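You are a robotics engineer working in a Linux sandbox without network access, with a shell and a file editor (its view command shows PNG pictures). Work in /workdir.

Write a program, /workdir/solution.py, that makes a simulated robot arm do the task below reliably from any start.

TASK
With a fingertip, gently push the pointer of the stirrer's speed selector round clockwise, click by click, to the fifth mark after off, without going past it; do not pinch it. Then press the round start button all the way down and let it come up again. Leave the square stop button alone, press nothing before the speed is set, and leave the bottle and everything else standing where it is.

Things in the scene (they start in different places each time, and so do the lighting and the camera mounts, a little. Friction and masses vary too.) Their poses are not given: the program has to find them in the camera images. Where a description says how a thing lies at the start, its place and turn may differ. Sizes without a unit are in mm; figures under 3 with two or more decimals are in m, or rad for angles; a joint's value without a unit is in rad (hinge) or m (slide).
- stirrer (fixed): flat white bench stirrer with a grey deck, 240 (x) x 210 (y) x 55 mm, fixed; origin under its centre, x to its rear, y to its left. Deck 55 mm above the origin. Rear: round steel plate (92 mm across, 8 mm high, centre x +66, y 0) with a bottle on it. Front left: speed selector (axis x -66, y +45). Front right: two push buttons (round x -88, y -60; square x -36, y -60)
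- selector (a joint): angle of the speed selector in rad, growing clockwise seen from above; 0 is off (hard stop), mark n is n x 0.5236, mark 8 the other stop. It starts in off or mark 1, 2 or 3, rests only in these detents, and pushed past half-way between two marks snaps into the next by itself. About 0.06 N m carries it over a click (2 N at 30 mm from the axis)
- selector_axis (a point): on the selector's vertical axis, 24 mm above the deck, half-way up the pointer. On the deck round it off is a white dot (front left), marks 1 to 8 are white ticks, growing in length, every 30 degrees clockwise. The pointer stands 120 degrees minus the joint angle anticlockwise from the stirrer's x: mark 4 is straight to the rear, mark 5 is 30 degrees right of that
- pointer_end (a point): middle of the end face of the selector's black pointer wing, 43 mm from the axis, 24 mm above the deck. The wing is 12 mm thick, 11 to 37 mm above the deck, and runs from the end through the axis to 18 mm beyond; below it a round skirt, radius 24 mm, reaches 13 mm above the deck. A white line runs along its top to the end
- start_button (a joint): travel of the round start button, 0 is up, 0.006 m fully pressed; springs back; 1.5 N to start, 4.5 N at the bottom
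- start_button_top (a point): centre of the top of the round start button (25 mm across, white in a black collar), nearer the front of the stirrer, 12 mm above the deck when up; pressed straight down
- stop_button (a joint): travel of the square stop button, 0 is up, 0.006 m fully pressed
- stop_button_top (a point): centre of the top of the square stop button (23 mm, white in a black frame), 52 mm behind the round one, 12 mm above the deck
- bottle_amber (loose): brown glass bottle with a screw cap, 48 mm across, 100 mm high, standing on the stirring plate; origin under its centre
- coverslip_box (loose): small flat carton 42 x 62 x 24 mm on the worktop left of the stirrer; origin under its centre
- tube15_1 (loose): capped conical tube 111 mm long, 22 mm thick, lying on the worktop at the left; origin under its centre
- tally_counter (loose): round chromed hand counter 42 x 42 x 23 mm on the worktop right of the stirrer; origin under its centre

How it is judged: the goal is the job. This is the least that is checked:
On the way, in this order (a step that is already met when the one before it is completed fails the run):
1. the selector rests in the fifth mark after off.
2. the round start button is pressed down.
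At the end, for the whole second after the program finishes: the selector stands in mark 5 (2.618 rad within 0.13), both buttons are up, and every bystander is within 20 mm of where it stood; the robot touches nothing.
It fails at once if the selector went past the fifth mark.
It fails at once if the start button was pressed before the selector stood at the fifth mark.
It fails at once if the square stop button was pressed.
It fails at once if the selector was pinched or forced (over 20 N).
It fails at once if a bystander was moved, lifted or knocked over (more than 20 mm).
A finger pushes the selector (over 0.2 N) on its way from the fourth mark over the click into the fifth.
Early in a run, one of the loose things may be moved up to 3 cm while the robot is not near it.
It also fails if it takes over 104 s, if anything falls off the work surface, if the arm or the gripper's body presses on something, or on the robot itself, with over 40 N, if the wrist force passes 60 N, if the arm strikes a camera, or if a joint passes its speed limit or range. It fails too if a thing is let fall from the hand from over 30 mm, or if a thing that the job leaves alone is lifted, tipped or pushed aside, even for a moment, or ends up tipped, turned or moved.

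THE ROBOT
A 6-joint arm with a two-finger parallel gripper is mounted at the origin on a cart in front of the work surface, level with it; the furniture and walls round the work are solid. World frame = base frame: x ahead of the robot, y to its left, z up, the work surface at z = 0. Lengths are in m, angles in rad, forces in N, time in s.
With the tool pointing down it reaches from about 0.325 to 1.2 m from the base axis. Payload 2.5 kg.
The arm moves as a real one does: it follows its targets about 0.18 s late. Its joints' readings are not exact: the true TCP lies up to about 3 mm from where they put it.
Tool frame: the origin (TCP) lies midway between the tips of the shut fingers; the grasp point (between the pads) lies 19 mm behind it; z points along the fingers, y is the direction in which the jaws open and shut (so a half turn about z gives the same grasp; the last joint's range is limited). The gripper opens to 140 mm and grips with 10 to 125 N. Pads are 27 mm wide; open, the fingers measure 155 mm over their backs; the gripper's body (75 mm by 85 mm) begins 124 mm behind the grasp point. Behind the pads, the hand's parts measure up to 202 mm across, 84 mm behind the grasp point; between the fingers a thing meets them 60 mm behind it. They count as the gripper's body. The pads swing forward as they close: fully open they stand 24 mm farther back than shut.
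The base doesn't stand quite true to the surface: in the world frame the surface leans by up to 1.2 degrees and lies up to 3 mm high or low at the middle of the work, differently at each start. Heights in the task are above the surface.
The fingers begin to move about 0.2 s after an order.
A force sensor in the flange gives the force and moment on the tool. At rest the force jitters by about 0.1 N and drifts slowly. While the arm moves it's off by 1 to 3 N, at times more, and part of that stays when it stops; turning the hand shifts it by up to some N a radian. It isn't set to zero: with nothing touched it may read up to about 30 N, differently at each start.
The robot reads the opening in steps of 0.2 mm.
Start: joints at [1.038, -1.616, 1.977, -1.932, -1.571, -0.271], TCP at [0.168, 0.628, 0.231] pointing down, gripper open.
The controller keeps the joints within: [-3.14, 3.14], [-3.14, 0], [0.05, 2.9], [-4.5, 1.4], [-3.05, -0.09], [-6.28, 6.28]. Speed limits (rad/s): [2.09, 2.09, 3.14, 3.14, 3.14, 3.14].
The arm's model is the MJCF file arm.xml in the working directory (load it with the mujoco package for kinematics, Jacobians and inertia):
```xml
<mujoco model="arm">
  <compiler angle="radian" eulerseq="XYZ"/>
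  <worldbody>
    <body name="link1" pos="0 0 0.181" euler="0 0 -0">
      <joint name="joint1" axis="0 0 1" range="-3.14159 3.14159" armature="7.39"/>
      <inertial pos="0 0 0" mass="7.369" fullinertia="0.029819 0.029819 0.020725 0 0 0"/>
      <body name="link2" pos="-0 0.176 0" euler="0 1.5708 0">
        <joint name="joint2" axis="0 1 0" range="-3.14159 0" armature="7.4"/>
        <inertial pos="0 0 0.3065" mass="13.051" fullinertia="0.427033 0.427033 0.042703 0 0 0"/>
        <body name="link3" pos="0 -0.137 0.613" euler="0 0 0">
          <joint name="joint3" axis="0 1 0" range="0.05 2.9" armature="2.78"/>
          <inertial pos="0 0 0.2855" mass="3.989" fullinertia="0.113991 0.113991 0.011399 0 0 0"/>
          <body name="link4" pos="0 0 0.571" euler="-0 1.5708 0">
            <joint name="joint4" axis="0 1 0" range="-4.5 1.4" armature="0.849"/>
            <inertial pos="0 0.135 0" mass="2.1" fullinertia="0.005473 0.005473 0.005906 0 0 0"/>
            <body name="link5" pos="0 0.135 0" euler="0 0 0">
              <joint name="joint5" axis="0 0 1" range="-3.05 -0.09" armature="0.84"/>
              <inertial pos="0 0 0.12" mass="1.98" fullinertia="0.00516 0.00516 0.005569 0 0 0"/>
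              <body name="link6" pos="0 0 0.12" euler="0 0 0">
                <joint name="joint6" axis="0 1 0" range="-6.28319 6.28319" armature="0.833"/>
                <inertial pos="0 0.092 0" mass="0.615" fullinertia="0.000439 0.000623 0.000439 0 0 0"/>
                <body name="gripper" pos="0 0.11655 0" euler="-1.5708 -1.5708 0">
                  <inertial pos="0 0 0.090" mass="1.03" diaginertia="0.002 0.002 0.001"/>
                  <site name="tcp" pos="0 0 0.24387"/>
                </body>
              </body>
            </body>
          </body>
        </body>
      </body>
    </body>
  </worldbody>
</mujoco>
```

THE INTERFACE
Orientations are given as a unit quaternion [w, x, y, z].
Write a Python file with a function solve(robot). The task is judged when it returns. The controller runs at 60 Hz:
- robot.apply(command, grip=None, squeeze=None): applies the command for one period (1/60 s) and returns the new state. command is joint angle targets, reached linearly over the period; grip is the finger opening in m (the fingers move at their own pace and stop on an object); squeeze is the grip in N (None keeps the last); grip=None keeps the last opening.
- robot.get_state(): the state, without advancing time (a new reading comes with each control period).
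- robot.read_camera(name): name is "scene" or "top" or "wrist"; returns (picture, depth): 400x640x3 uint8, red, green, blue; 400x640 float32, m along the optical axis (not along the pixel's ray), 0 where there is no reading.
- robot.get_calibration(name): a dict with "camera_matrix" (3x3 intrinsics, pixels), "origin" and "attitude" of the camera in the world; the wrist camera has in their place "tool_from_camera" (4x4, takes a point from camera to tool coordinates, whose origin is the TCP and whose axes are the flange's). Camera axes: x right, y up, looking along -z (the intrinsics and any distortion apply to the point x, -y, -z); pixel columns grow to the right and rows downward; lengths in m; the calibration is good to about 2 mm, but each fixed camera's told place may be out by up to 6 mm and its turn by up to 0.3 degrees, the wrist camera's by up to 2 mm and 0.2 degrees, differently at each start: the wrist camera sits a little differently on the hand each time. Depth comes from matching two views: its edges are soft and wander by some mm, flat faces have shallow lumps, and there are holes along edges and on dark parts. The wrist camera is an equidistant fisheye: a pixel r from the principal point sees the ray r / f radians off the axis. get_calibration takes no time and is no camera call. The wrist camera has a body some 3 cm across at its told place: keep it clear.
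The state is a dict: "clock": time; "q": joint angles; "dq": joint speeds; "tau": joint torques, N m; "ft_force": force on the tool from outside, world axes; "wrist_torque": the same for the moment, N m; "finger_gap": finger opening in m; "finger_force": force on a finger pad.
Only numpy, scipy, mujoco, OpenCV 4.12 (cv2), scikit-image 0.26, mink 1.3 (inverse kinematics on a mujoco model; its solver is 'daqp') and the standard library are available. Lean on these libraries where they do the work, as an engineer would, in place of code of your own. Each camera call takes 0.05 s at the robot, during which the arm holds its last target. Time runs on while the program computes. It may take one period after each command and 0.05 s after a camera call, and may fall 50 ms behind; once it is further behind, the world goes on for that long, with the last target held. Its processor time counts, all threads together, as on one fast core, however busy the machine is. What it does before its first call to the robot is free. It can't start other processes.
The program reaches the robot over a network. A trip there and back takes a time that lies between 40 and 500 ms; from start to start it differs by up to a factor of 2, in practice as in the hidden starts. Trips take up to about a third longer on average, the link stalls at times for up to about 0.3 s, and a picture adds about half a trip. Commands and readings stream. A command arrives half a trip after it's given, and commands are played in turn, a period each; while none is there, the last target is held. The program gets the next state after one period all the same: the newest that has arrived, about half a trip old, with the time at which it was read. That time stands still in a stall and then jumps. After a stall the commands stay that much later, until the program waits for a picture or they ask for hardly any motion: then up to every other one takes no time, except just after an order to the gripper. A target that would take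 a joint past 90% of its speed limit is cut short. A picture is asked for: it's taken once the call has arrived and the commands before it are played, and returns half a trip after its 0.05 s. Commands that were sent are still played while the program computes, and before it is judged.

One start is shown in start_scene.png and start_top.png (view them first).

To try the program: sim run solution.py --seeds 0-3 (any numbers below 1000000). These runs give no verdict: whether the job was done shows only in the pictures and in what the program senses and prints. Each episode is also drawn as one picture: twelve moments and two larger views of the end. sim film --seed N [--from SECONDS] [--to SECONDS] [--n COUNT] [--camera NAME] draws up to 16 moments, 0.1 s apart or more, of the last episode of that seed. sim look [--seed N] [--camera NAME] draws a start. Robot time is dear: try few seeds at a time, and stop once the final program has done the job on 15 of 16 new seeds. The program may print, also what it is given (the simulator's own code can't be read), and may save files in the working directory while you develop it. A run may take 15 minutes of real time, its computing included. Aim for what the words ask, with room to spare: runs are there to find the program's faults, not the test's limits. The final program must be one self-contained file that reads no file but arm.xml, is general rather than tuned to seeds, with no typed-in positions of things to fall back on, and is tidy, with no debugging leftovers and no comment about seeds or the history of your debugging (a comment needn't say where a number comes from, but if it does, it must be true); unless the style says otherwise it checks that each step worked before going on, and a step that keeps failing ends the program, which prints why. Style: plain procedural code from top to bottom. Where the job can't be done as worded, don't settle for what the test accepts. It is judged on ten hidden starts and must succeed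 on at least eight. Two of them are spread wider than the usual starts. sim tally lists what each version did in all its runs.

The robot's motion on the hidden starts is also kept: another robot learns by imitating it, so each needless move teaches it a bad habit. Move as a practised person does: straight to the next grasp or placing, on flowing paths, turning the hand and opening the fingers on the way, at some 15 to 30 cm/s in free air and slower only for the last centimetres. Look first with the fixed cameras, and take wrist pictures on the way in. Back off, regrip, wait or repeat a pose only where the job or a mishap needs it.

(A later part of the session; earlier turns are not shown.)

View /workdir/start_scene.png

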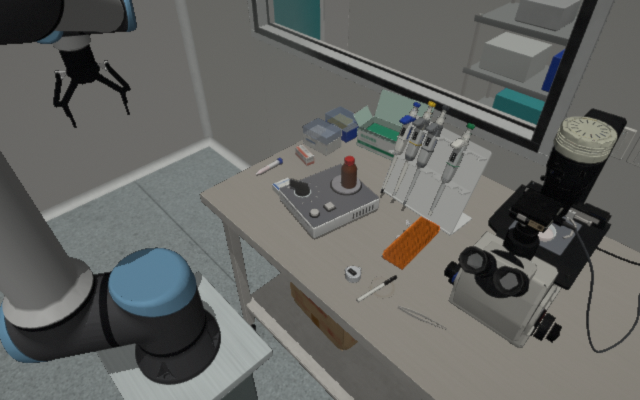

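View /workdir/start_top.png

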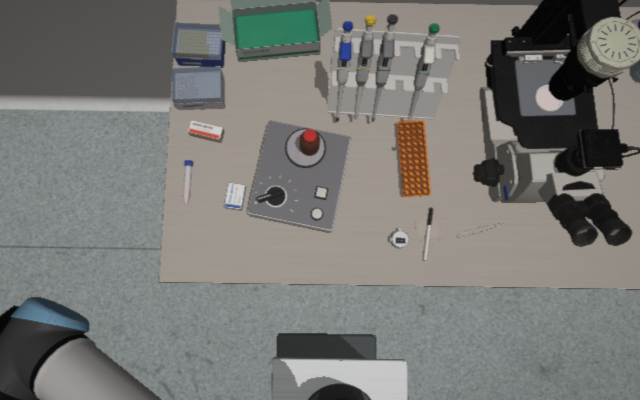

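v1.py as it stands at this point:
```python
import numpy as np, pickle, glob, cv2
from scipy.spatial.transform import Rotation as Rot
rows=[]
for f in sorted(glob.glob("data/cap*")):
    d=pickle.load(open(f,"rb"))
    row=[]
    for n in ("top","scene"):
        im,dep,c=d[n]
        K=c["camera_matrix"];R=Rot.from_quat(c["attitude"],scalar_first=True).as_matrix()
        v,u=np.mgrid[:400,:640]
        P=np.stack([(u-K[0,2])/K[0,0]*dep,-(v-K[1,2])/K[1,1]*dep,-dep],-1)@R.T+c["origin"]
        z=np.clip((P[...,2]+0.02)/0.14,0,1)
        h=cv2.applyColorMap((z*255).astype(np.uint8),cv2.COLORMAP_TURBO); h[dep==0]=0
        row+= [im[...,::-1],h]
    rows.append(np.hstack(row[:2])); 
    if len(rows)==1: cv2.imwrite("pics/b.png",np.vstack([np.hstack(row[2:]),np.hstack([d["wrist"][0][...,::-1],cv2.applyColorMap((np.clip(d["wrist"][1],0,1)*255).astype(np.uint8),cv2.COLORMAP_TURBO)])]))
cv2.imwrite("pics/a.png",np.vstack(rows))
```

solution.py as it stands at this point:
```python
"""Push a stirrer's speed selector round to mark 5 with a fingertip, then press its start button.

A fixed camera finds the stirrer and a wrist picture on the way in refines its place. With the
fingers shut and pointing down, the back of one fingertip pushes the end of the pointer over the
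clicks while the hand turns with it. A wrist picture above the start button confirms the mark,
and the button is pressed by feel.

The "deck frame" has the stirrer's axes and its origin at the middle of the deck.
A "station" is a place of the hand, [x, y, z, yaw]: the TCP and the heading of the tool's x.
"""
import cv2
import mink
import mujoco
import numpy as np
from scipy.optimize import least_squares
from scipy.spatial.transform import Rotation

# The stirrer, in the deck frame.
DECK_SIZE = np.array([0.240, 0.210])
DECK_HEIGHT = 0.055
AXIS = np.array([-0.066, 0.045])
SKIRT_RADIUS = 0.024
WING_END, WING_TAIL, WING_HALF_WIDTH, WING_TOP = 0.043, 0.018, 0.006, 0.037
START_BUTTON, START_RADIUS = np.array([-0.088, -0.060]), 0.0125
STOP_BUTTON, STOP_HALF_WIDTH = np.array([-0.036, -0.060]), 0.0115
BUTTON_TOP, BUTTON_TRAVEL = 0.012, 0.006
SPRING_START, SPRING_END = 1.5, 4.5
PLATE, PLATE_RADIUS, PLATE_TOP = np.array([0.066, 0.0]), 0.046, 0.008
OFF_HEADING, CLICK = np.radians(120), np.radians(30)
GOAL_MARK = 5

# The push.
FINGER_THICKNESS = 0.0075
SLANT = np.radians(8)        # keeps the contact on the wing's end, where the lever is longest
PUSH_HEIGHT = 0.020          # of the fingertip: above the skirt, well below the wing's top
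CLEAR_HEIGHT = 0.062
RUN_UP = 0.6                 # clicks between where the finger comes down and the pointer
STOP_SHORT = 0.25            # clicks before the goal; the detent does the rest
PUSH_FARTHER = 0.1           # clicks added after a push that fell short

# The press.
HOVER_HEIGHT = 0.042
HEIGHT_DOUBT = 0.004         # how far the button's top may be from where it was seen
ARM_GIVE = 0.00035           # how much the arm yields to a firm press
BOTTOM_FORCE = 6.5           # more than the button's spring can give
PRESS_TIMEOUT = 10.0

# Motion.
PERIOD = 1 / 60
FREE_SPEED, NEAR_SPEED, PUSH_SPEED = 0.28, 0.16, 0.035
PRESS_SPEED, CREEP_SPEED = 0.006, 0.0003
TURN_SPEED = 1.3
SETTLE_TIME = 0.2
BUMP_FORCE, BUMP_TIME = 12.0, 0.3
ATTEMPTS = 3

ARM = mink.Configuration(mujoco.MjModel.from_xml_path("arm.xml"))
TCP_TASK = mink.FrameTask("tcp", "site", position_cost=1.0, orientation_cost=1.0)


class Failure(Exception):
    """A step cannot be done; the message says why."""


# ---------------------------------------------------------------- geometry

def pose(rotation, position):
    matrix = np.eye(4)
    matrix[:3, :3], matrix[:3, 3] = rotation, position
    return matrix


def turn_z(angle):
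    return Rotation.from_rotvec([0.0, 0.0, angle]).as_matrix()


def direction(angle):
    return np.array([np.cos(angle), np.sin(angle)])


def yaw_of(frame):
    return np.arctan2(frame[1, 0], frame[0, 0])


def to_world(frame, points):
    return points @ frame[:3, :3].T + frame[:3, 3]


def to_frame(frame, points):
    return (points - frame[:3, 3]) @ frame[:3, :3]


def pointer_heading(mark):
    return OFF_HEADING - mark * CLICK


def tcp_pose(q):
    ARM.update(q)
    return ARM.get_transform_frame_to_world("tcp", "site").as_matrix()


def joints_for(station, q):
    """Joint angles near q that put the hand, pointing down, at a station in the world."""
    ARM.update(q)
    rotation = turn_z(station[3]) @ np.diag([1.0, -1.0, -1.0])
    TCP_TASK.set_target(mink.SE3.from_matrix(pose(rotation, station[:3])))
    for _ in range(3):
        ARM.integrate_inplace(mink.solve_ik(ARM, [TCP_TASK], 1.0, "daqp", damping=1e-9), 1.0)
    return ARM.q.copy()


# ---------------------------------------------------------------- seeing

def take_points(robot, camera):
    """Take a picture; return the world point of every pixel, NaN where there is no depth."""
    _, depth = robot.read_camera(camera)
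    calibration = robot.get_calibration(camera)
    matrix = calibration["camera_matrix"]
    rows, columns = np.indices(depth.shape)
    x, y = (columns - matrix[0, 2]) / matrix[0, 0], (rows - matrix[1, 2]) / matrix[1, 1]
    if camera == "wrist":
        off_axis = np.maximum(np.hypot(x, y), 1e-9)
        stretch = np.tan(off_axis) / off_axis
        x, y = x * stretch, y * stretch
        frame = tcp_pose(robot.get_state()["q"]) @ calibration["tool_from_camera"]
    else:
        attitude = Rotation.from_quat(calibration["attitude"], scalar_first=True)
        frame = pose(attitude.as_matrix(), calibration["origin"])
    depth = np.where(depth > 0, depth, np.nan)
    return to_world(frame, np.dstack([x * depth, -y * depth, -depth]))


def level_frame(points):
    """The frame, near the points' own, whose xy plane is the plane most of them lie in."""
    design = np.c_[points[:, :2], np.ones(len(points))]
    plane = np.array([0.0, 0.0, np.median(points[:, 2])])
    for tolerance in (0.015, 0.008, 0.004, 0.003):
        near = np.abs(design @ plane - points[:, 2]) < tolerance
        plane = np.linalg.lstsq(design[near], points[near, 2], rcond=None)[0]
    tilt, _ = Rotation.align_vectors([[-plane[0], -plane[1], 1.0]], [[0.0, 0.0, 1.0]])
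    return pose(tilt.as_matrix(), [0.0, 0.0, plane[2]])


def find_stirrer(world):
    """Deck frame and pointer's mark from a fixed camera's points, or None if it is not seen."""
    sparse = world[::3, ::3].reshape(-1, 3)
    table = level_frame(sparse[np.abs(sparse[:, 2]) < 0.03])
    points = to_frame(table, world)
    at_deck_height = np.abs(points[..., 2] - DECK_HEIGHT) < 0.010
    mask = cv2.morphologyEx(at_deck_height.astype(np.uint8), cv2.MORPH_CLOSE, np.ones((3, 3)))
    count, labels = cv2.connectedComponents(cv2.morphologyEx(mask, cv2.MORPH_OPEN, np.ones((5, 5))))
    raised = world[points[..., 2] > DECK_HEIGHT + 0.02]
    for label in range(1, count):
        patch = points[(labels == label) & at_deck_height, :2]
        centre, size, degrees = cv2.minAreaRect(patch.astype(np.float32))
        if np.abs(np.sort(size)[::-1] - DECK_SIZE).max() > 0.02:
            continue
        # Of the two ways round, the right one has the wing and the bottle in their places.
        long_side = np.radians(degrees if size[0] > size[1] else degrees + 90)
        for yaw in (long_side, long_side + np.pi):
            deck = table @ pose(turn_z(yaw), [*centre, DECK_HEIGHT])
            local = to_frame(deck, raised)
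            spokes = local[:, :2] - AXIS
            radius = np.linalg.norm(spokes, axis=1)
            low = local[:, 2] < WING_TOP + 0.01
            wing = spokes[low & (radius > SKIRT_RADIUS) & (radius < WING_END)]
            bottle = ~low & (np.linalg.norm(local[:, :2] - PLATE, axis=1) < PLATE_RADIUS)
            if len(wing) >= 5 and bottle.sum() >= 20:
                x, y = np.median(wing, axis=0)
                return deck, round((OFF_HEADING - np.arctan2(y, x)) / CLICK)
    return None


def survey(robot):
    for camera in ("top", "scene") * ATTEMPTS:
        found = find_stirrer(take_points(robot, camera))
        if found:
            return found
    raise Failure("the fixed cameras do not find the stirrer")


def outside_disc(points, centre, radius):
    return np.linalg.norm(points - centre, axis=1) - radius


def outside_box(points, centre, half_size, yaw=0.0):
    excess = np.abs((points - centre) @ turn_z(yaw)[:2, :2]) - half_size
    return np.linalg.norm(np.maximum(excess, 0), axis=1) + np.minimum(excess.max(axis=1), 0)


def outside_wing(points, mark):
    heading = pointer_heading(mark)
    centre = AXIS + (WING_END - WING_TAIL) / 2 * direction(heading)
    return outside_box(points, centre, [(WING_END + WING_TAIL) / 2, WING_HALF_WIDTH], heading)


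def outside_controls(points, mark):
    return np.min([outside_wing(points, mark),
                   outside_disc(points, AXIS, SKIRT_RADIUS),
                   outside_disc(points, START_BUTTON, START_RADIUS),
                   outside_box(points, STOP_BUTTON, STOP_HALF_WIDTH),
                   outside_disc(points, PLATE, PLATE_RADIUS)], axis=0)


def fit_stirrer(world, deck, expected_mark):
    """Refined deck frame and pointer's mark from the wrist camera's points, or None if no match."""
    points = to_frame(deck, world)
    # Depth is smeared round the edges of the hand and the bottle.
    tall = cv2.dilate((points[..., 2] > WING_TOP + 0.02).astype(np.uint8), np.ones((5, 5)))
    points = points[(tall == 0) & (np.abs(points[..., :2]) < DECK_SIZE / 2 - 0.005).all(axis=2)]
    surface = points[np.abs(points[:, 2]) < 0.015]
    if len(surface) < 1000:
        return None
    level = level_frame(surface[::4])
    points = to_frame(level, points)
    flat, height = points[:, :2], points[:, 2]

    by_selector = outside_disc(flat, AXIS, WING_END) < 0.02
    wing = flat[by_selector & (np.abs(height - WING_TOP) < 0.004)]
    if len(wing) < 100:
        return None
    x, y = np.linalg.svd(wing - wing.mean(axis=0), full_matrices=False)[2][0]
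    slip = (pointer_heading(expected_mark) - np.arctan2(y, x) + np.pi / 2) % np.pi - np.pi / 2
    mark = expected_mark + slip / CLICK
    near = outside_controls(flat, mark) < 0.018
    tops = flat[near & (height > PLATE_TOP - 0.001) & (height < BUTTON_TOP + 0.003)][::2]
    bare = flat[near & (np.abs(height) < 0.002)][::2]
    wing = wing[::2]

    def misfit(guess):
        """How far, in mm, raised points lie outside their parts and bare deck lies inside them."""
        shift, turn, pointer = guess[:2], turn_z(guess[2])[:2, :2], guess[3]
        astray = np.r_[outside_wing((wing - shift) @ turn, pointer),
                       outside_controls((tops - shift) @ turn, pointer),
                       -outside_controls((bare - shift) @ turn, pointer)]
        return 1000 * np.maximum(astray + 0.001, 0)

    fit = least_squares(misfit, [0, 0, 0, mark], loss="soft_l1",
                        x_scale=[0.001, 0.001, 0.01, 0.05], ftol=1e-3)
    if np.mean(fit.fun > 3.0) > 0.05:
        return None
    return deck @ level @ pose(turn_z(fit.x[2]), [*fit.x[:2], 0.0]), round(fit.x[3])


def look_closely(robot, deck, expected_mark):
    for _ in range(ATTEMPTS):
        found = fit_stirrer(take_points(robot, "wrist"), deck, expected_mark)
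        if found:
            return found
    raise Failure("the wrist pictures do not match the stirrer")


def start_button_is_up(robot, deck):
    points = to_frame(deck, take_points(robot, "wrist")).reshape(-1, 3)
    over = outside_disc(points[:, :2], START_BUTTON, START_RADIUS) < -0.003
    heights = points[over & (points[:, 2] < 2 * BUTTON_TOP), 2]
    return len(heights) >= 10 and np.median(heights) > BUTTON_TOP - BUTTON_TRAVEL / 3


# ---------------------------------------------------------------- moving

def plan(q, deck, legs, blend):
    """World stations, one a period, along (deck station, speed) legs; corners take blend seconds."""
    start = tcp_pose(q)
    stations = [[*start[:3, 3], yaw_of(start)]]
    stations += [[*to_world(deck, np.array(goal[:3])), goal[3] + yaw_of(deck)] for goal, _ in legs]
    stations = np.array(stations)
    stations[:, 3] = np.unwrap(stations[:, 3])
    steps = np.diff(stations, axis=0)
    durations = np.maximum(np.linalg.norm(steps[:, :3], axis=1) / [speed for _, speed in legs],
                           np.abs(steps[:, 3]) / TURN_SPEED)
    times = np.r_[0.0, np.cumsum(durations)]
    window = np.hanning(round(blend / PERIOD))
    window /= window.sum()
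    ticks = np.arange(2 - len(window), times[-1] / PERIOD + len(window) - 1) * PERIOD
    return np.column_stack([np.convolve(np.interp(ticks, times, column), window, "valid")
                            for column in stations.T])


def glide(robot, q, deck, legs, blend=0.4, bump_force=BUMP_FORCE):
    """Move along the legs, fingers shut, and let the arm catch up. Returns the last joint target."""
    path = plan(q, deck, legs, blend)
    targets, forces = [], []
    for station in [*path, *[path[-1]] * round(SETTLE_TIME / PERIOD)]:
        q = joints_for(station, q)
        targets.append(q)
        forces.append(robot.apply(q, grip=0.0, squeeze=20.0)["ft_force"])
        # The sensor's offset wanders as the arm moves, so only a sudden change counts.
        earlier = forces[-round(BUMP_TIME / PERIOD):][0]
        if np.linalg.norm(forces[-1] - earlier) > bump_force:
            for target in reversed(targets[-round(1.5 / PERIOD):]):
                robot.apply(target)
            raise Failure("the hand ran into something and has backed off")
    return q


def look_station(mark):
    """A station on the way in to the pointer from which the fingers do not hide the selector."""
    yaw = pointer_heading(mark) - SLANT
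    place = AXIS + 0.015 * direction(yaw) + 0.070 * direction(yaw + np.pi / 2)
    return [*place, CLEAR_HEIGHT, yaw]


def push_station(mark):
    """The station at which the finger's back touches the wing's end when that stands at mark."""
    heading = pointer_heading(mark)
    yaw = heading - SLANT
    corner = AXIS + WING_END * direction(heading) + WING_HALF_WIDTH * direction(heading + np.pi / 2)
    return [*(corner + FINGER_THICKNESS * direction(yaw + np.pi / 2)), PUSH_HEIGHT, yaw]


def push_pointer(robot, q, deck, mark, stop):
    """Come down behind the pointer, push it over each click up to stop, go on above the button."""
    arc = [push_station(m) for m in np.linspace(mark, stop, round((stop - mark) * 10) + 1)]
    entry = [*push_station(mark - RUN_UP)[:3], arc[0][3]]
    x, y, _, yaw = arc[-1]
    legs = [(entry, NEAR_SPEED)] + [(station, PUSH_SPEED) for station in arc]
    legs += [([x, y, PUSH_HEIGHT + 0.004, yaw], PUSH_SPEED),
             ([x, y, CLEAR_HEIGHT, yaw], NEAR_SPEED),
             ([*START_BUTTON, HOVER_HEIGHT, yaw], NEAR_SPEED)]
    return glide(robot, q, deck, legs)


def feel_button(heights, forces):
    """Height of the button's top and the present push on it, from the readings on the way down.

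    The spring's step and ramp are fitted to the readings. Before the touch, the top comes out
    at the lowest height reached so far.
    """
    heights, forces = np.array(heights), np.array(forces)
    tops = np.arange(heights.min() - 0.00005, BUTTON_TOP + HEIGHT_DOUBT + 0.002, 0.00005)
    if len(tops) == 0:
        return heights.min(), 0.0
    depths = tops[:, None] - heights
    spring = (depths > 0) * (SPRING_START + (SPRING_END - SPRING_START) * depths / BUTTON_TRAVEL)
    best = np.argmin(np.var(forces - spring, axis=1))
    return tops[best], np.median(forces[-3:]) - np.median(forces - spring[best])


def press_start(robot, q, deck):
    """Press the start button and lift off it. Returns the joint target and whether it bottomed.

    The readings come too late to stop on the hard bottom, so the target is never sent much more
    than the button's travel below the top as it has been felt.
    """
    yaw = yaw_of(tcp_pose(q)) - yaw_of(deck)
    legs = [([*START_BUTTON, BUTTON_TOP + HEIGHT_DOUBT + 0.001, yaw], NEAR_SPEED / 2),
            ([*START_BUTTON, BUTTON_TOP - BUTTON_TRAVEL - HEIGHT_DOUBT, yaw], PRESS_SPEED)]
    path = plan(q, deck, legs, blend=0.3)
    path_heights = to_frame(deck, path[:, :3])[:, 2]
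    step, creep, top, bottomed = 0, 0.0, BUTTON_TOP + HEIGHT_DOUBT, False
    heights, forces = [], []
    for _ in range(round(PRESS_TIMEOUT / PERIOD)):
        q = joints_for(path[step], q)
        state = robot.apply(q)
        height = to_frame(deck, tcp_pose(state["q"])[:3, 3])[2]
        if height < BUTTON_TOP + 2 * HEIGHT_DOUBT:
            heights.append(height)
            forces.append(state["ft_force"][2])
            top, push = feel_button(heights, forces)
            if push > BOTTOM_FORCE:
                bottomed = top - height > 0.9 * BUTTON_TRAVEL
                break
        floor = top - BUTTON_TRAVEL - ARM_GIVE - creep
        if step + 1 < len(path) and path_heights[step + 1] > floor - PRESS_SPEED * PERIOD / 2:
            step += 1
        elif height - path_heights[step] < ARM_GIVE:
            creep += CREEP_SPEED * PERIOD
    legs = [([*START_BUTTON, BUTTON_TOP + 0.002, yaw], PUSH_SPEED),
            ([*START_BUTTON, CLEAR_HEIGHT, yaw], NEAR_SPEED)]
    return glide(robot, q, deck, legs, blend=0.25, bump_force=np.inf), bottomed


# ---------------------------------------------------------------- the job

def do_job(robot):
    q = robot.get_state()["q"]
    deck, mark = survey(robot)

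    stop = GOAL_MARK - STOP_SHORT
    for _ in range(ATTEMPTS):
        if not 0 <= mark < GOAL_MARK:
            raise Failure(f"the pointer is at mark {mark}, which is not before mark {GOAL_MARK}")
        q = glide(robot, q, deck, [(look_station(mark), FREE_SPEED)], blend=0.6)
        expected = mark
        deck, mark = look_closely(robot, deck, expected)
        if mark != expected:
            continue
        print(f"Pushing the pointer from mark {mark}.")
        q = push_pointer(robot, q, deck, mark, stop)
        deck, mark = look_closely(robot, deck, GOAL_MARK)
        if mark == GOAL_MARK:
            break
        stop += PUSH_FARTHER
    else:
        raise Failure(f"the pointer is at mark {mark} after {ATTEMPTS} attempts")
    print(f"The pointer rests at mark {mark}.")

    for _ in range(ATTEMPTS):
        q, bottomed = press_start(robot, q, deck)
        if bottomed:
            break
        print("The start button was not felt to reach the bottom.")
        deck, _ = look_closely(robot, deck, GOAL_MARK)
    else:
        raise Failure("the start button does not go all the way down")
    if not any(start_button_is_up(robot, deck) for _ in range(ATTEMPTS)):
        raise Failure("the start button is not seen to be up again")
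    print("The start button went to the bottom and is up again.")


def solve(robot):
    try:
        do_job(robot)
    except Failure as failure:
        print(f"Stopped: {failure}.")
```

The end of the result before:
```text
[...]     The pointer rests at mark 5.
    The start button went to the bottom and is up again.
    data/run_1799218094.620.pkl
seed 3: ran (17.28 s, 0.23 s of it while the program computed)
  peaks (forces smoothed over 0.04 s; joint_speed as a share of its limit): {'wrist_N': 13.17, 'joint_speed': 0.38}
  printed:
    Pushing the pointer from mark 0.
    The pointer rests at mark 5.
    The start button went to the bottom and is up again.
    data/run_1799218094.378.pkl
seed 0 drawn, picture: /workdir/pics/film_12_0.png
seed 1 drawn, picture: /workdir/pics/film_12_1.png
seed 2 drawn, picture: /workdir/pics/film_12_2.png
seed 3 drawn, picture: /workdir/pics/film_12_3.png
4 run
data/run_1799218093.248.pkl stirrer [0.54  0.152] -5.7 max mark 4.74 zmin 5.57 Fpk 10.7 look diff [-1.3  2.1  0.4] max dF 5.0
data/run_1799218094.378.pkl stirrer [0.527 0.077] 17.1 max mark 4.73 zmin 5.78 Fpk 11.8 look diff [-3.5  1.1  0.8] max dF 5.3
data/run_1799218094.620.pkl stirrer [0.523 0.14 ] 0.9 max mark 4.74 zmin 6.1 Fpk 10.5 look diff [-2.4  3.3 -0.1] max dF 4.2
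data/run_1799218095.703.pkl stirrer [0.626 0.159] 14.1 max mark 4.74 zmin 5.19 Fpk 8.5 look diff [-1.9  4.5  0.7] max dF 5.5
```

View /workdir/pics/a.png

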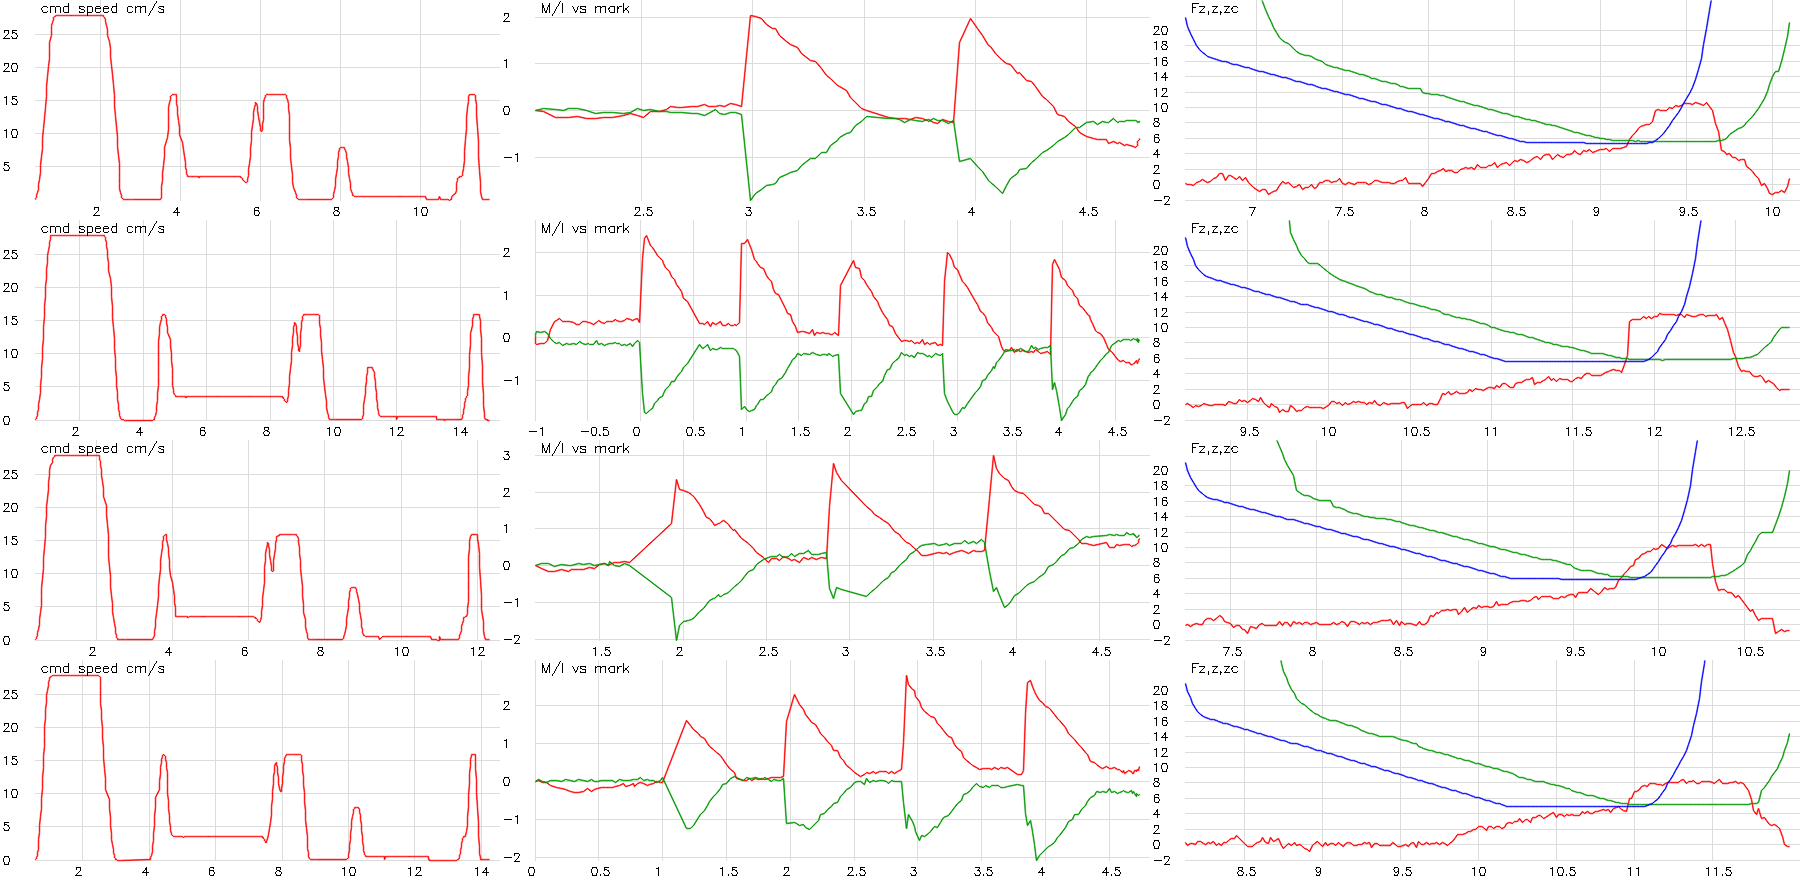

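```bash
cd /workdir; sed -i 's/^STOP_SHORT = 0.25            #/STOP_SHORT = 0.3             #/' solution.py
cat > t7.py <<'E'
import solution as S, numpy as np, pickle, glob
rng=np.random.default_rng(0)
class R:
    def __init__(s,w): s.w=w
    def read_camera(s,n): return s.w[:2]
    def get_calibration(s,n): return s.w[2]
    def get_state(s): return s.w[3]
for f in sorted(glob.glob("data/run_*"))+sorted(glob.glob("old/run_*")):
    d=pickle.load(open(f,"rb"))
    for w,(i,(D,m)) in zip(d["pics"][1:3],d["fits"]):
        W=S.take_points(R(w),"wrist"); errs=[];bad=0
        for k in range(20):
            a=rng.uniform(0,7)
            T=D@S.pose(S.turn_z(rng.uniform(-.04,.04)),[0.015*np.cos(a),0.015*np.sin(a),rng.uniform(-.009,.009)])
            r=S.fit_stirrer(W,T,round(m)+rng.integers(-1,2))
            if r is None or r[1]!=round(m): bad+=1; continue
            errs.append([1e3*np.linalg.norm(S.to_world(r[0],np.r_[p,0])-S.to_world(D,np.r_[p,0])) for p in (S.AXIS,S.START_BUTTON)])
        print(round(m),"bad",bad,np.max(errs,0).round(2))
# hand vs bottle
d=pickle.load(open(sorted(glob.glob("data/run_*"))[1],"rb")); w=d["pics"][1]
H=S.to_frame(S.tcp_pose(w[3]["q"]),S.take_points(R(w),"wrist")).reshape(-1,3); H=H[(H[:,2]<0.002)&(np.abs(H[:,1])<0.11)&(np.abs(H[:,0])<0.06)]
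for z in range(0,130,15):
    k=(-H[:,2]*1e3>z)&(-H[:,2]*1e3<z+15)
    if k.sum()>20: print(z,np.percentile(np.abs(H[k,:2]),99,axis=0).round(3))
for name,st in [(m,S.push_station(m)) for m in (0,1,2,3,4,4.7)]+[("btn",[*S.START_BUTTON,0.006,S.push_station(4.7)[3]])]:
    print(name, round(S.outside_box(S.PLATE[None],np.array(st[:2]),[0.02,0.07],st[3])[0]-0.024,3))
E
python t7.py; (sed 's/^STOP_SHORT = 0.3 /STOP_SHORT = 0.62 /; s/^PUSH_FARTHER = 0.1 /PUSH_FARTHER = 0.32 /' solution.py; cat devtail.py) > dev_retry.py; sim run dev_retry.py --seeds 4
```

View /workdir/pics/film_12_1.png

```text
3 bad 0 [0.24 0.26]
5 bad 0 [0.1  0.13]
0 bad 0 [0.27 0.71]
5 bad 0 [0.23 0.15]
2 bad 0 [0.29 0.34]
5 bad 0 [0.14 0.14]
1 bad 0 [0.39 0.42]
5 bad 1 [0.15 0.12]
2 bad 0 [0.31 0.45]
5 bad 0 [0.21 0.19]
0 bad 0 [0.22 0.75]
5 bad 0 [0.1  0.09]
0 [0.039 0.074]
15 [0.039 0.045]
30 [0.036 0.033]
45 [0.048 0.045]
60 [0.039 0.054]
75 [0.017 0.036]
90 [0.02  0.045]
105 [0.014 0.045]
120 [0.013 0.049]
0 0.102
1 0.075
2 0.057
3 0.036
4 0.051
4.7 0.052
btn 0.079
seed 4: ran (12.35 s, 0.22 s of it while the program computed)
  peaks (forces smoothed over 0.04 s; joint_speed as a share of its limit): {'wrist_N': 1.56, 'joint_speed': 0.3}
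  printed:
    Pushing the pointer from mark 2.
    Stopped: the pointer is at mark 5, which is not before mark 5.
    data/run_1799218165.369.pkl
seed 4 drawn, picture: /workdir/pics/film_13_4.png
1 run
```

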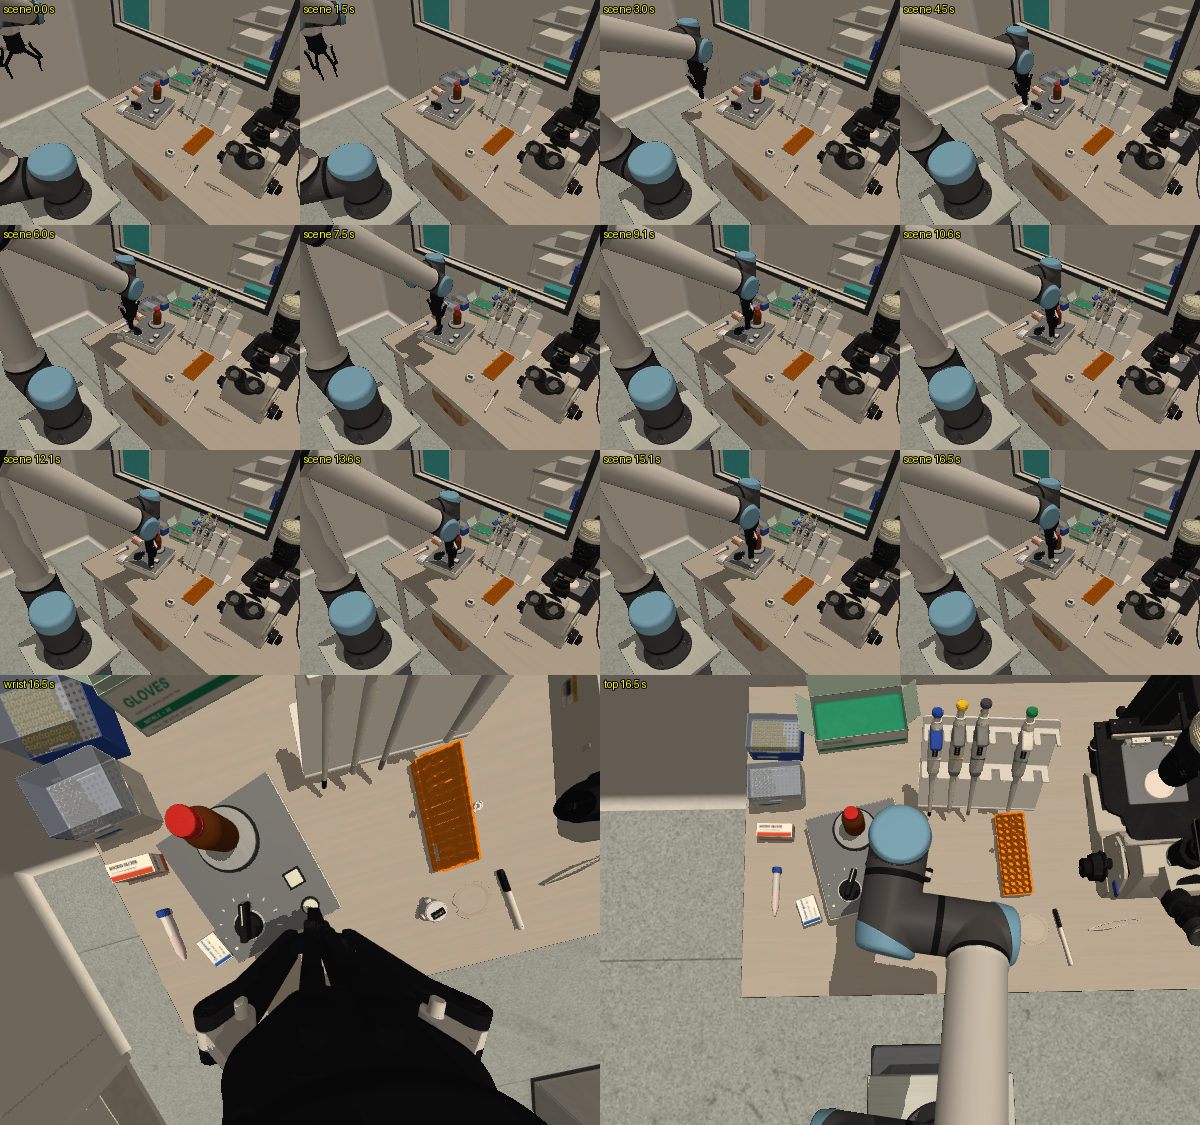

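```bash
cd /workdir; cat > t8.py <<'E'
import pickle,glob,cv2,numpy as np,types
src=open("solution.py").read().replace("round(fit.x[3])","fit.x[3]").replace("    if np.mean(fit.fun","    STAT.append((np.mean(fit.fun>3.0),fit.nfev,len(wing),mark,fit.x))\n    if np.mean(fit.fun")
S=types.ModuleType("S"); S.STAT=[]; exec(src,S.__dict__)
class R:
    def __init__(s,w): s.w=w
    def read_camera(s,n): return s.w[:2]
    def get_calibration(s,n): return s.w[2]
    def get_state(s): return s.w[3]
fs=sorted(glob.glob("data/run_*"))
d=pickle.load(open(fs[-1],"rb"))
for w,(i,(D,m)) in zip(d["pics"][1:],d["fits"]):
    print(m,S.fit_stirrer(S.take_points(R(w),"wrist"),D,m)[1],w[3]["clock"],S.STAT[-1][:3])
cv2.imwrite("pics/b.png",np.hstack([cv2.resize(w[0][80:300,150:520,::-1],None,fx=1.6,fy=1.6) for w in d["pics"][1:]]))
rng=np.random.default_rng(1)
for f in fs[:4]:
  d=pickle.load(open(f,"rb"))
  for w,(i,(D,m)) in zip(d["pics"][1:3],d["fits"]):
    W=S.take_points(R(w),"wrist"); S.STAT.clear()
    for k in range(50):
        a=rng.uniform(0,7); sh=[0.015*np.cos(a),0.015*np.sin(a),rng.uniform(-.009,.009)]
        n=len(S.STAT)
        r=S.fit_stirrer(W,D@S.pose(S.turn_z(rng.uniform(-.04,.04)),sh),m)
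        if r is None or round(r[1])!=m: print("  bad",np.round(sh,3),r and r[1],S.STAT[n:])
    print(m,np.percentile([s[0] for s in S.STAT],[50,95]).round(3),S.STAT[-1][2],S.STAT[-1][4][3].round(2))
E
python t8.py; sim film --seed 4 --from 6.0 --to 11 --n 12 --camera wrist
```

View /workdir/pics/b.png

```text
2 2.025510340558213 3.65 (np.float64(0.0021133525456292026), 3, 320)
4 4.425446835372793 8.6 (np.float64(0.0019369966357426853), 3, 381)
5 4.536595834360671 10.7833 (np.float64(0.0021473627700979736), 4, 338)
3 [0.002 0.002] 287 3.04
  bad [0.002 0.015 0.009] 10.683332959151484 [(np.float64(0.02318904593639576), 8, 364, np.float64(5.0491365532245895), array([-3.58235795e-04, -1.64323164e-02, -2.91342571e-02,  1.06833330e+01]))]
5 [0.001 0.002] 363 4.96
0 [0.002 0.004] 376 0.04
5 [0.001 0.002] 393 4.96
2 [0.003 0.003] 286 2.01
  bad [ 0.001  0.015 -0.001] 10.625863277722164 [(np.float64(0.02455048409405256), 10, 360, np.float64(5.04016052000705), array([ 7.07821635e-04, -1.66473799e-02, -2.72593772e-02,  1.06258633e+01]))]
5 [0.002 0.002] 360 4.95
1 [0.002 0.002] 312 1.06
5 [0.002 0.002] 352 4.97
picture: /workdir/pics/part_1_4.png
```

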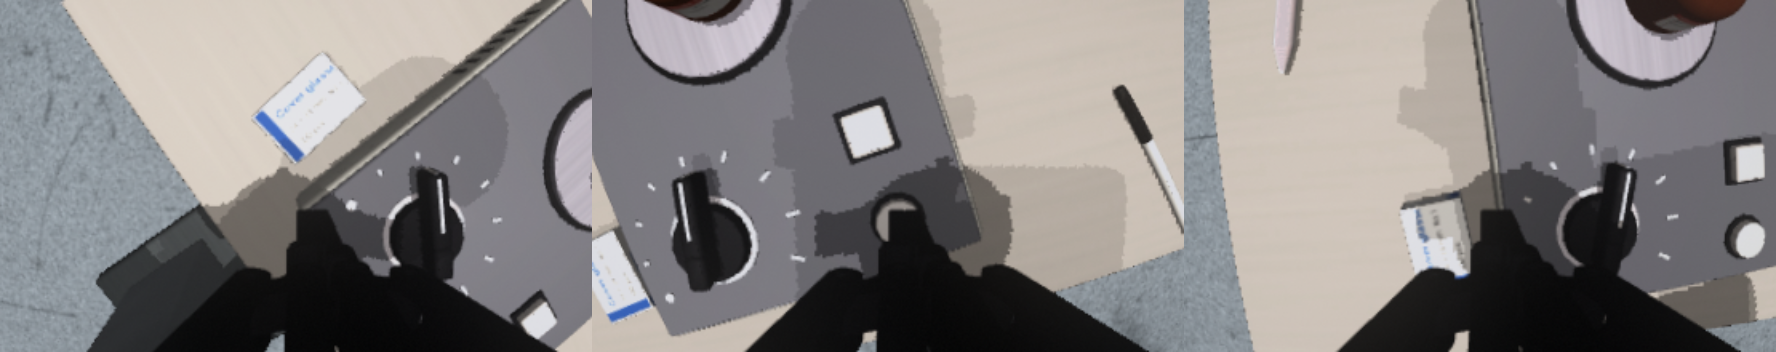

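```bash
cd /workdir; python - <<'E'
s=open("solution.py").read()
def rep(a,b):
    global s
    assert s.count(a)==1,a
    s=s.replace(a,b)
rep('''    fit = least_squares(misfit, [0, 0, 0, mark], loss="soft_l1",
                        x_scale=[0.001, 0.001, 0.01, 0.05], ftol=1e-3)
''','''    guess, leeway = np.array([0.0, 0.0, 0.0, mark]), np.array([0.025, 0.025, 0.1, 0.5])
    fit = least_squares(misfit, guess, bounds=(guess - leeway, guess + leeway), x_scale=leeway,
                        loss="soft_l1", ftol=1e-3)
''')
rep("    def misfit(guess):","    def misfit(trial):")
rep("guess[:2], turn_z(guess[2])[:2, :2], guess[3]","trial[:2], turn_z(trial[2])[:2, :2], trial[3]")
rep("round(fit.x[3])","fit.x[3]")
rep("GOAL_MARK = 5\n","GOAL_MARK = 5\nIN_DETENT = 0.2              # clicks; friction can also hold the pointer half-way between marks\n")
rep("round((stop - mark) * 10) + 1)","int((stop - mark) * 10) + 2)")
rep('''        if not 0 <= mark < GOAL_MARK:
            raise Failure(f"the pointer is at mark {mark}, which is not before mark {GOAL_MARK}")
''','''        if not -0.5 < mark < stop:
            raise Failure(f"the pointer, at mark {mark:.2f}, cannot be pushed on to {GOAL_MARK}")
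''')
rep("        if mark != expected:\n","        if abs(mark - expected) > 0.5 or mark >= stop:\n")
rep('from mark {mark}.")','from mark {mark:.2f}.")')
rep("        if mark == GOAL_MARK:\n","        if abs(mark - GOAL_MARK) < IN_DETENT:\n")
rep("is at mark {mark} after","is at mark {mark:.2f} after")
rep("rests at mark {mark}.","rests at mark {mark:.2f}.")
open("solution.py","w").write(s)
E
sed -i 's/r\[1\]!=round(m)/abs(r[1]-m)>0.5/; s/range(20)/range(60)/; /^# hand vs/,$d' t7.py; sed -i 's/if r is None or abs/if r is None or abs/' t7.py; python t7.py
(sed 's/^STOP_SHORT = 0.3 /STOP_SHORT = 0.62 /; s/^PUSH_FARTHER = 0.1 /PUSH_FARTHER = 0.42 /' solution.py; cat devtail.py) > dev_retry.py; sim run dev_retry.py --seeds 4
```

```text
3 bad 0 [0.28 0.26]
5 bad 0 [0.16 0.13]
0 bad 0 [0.32 0.87]
5 bad 0 [0.21 0.15]
2 bad 0 [0.24 0.45]
5 bad 0 [0.2  0.16]
1 bad 0 [0.54 0.65]
5 bad 0 [0.18 0.16]
2 bad 0 [0.44 0.66]
4 bad 0 [0.18 0.2 ]
2 bad 0 [0.35 0.56]
5 bad 0 [0.23 0.18]
0 bad 0 [0.27 0.77]
5 bad 0 [0.1  0.12]
seed 4: ran (20.13 s, 0.29 s of it while the program computed)
  peaks (forces smoothed over 0.04 s; joint_speed as a share of its limit): {'wrist_N': 9.68, 'joint_speed': 0.3}
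  printed:
    Pushing the pointer from mark 2.01.
    Pushing the pointer from mark 4.49.
    The pointer rests at mark 4.95.
    The start button went to the bottom and is up again.
    data/run_1799218343.746.pkl
seed 4 drawn, picture: /workdir/pics/film_14_4.png
1 run
```

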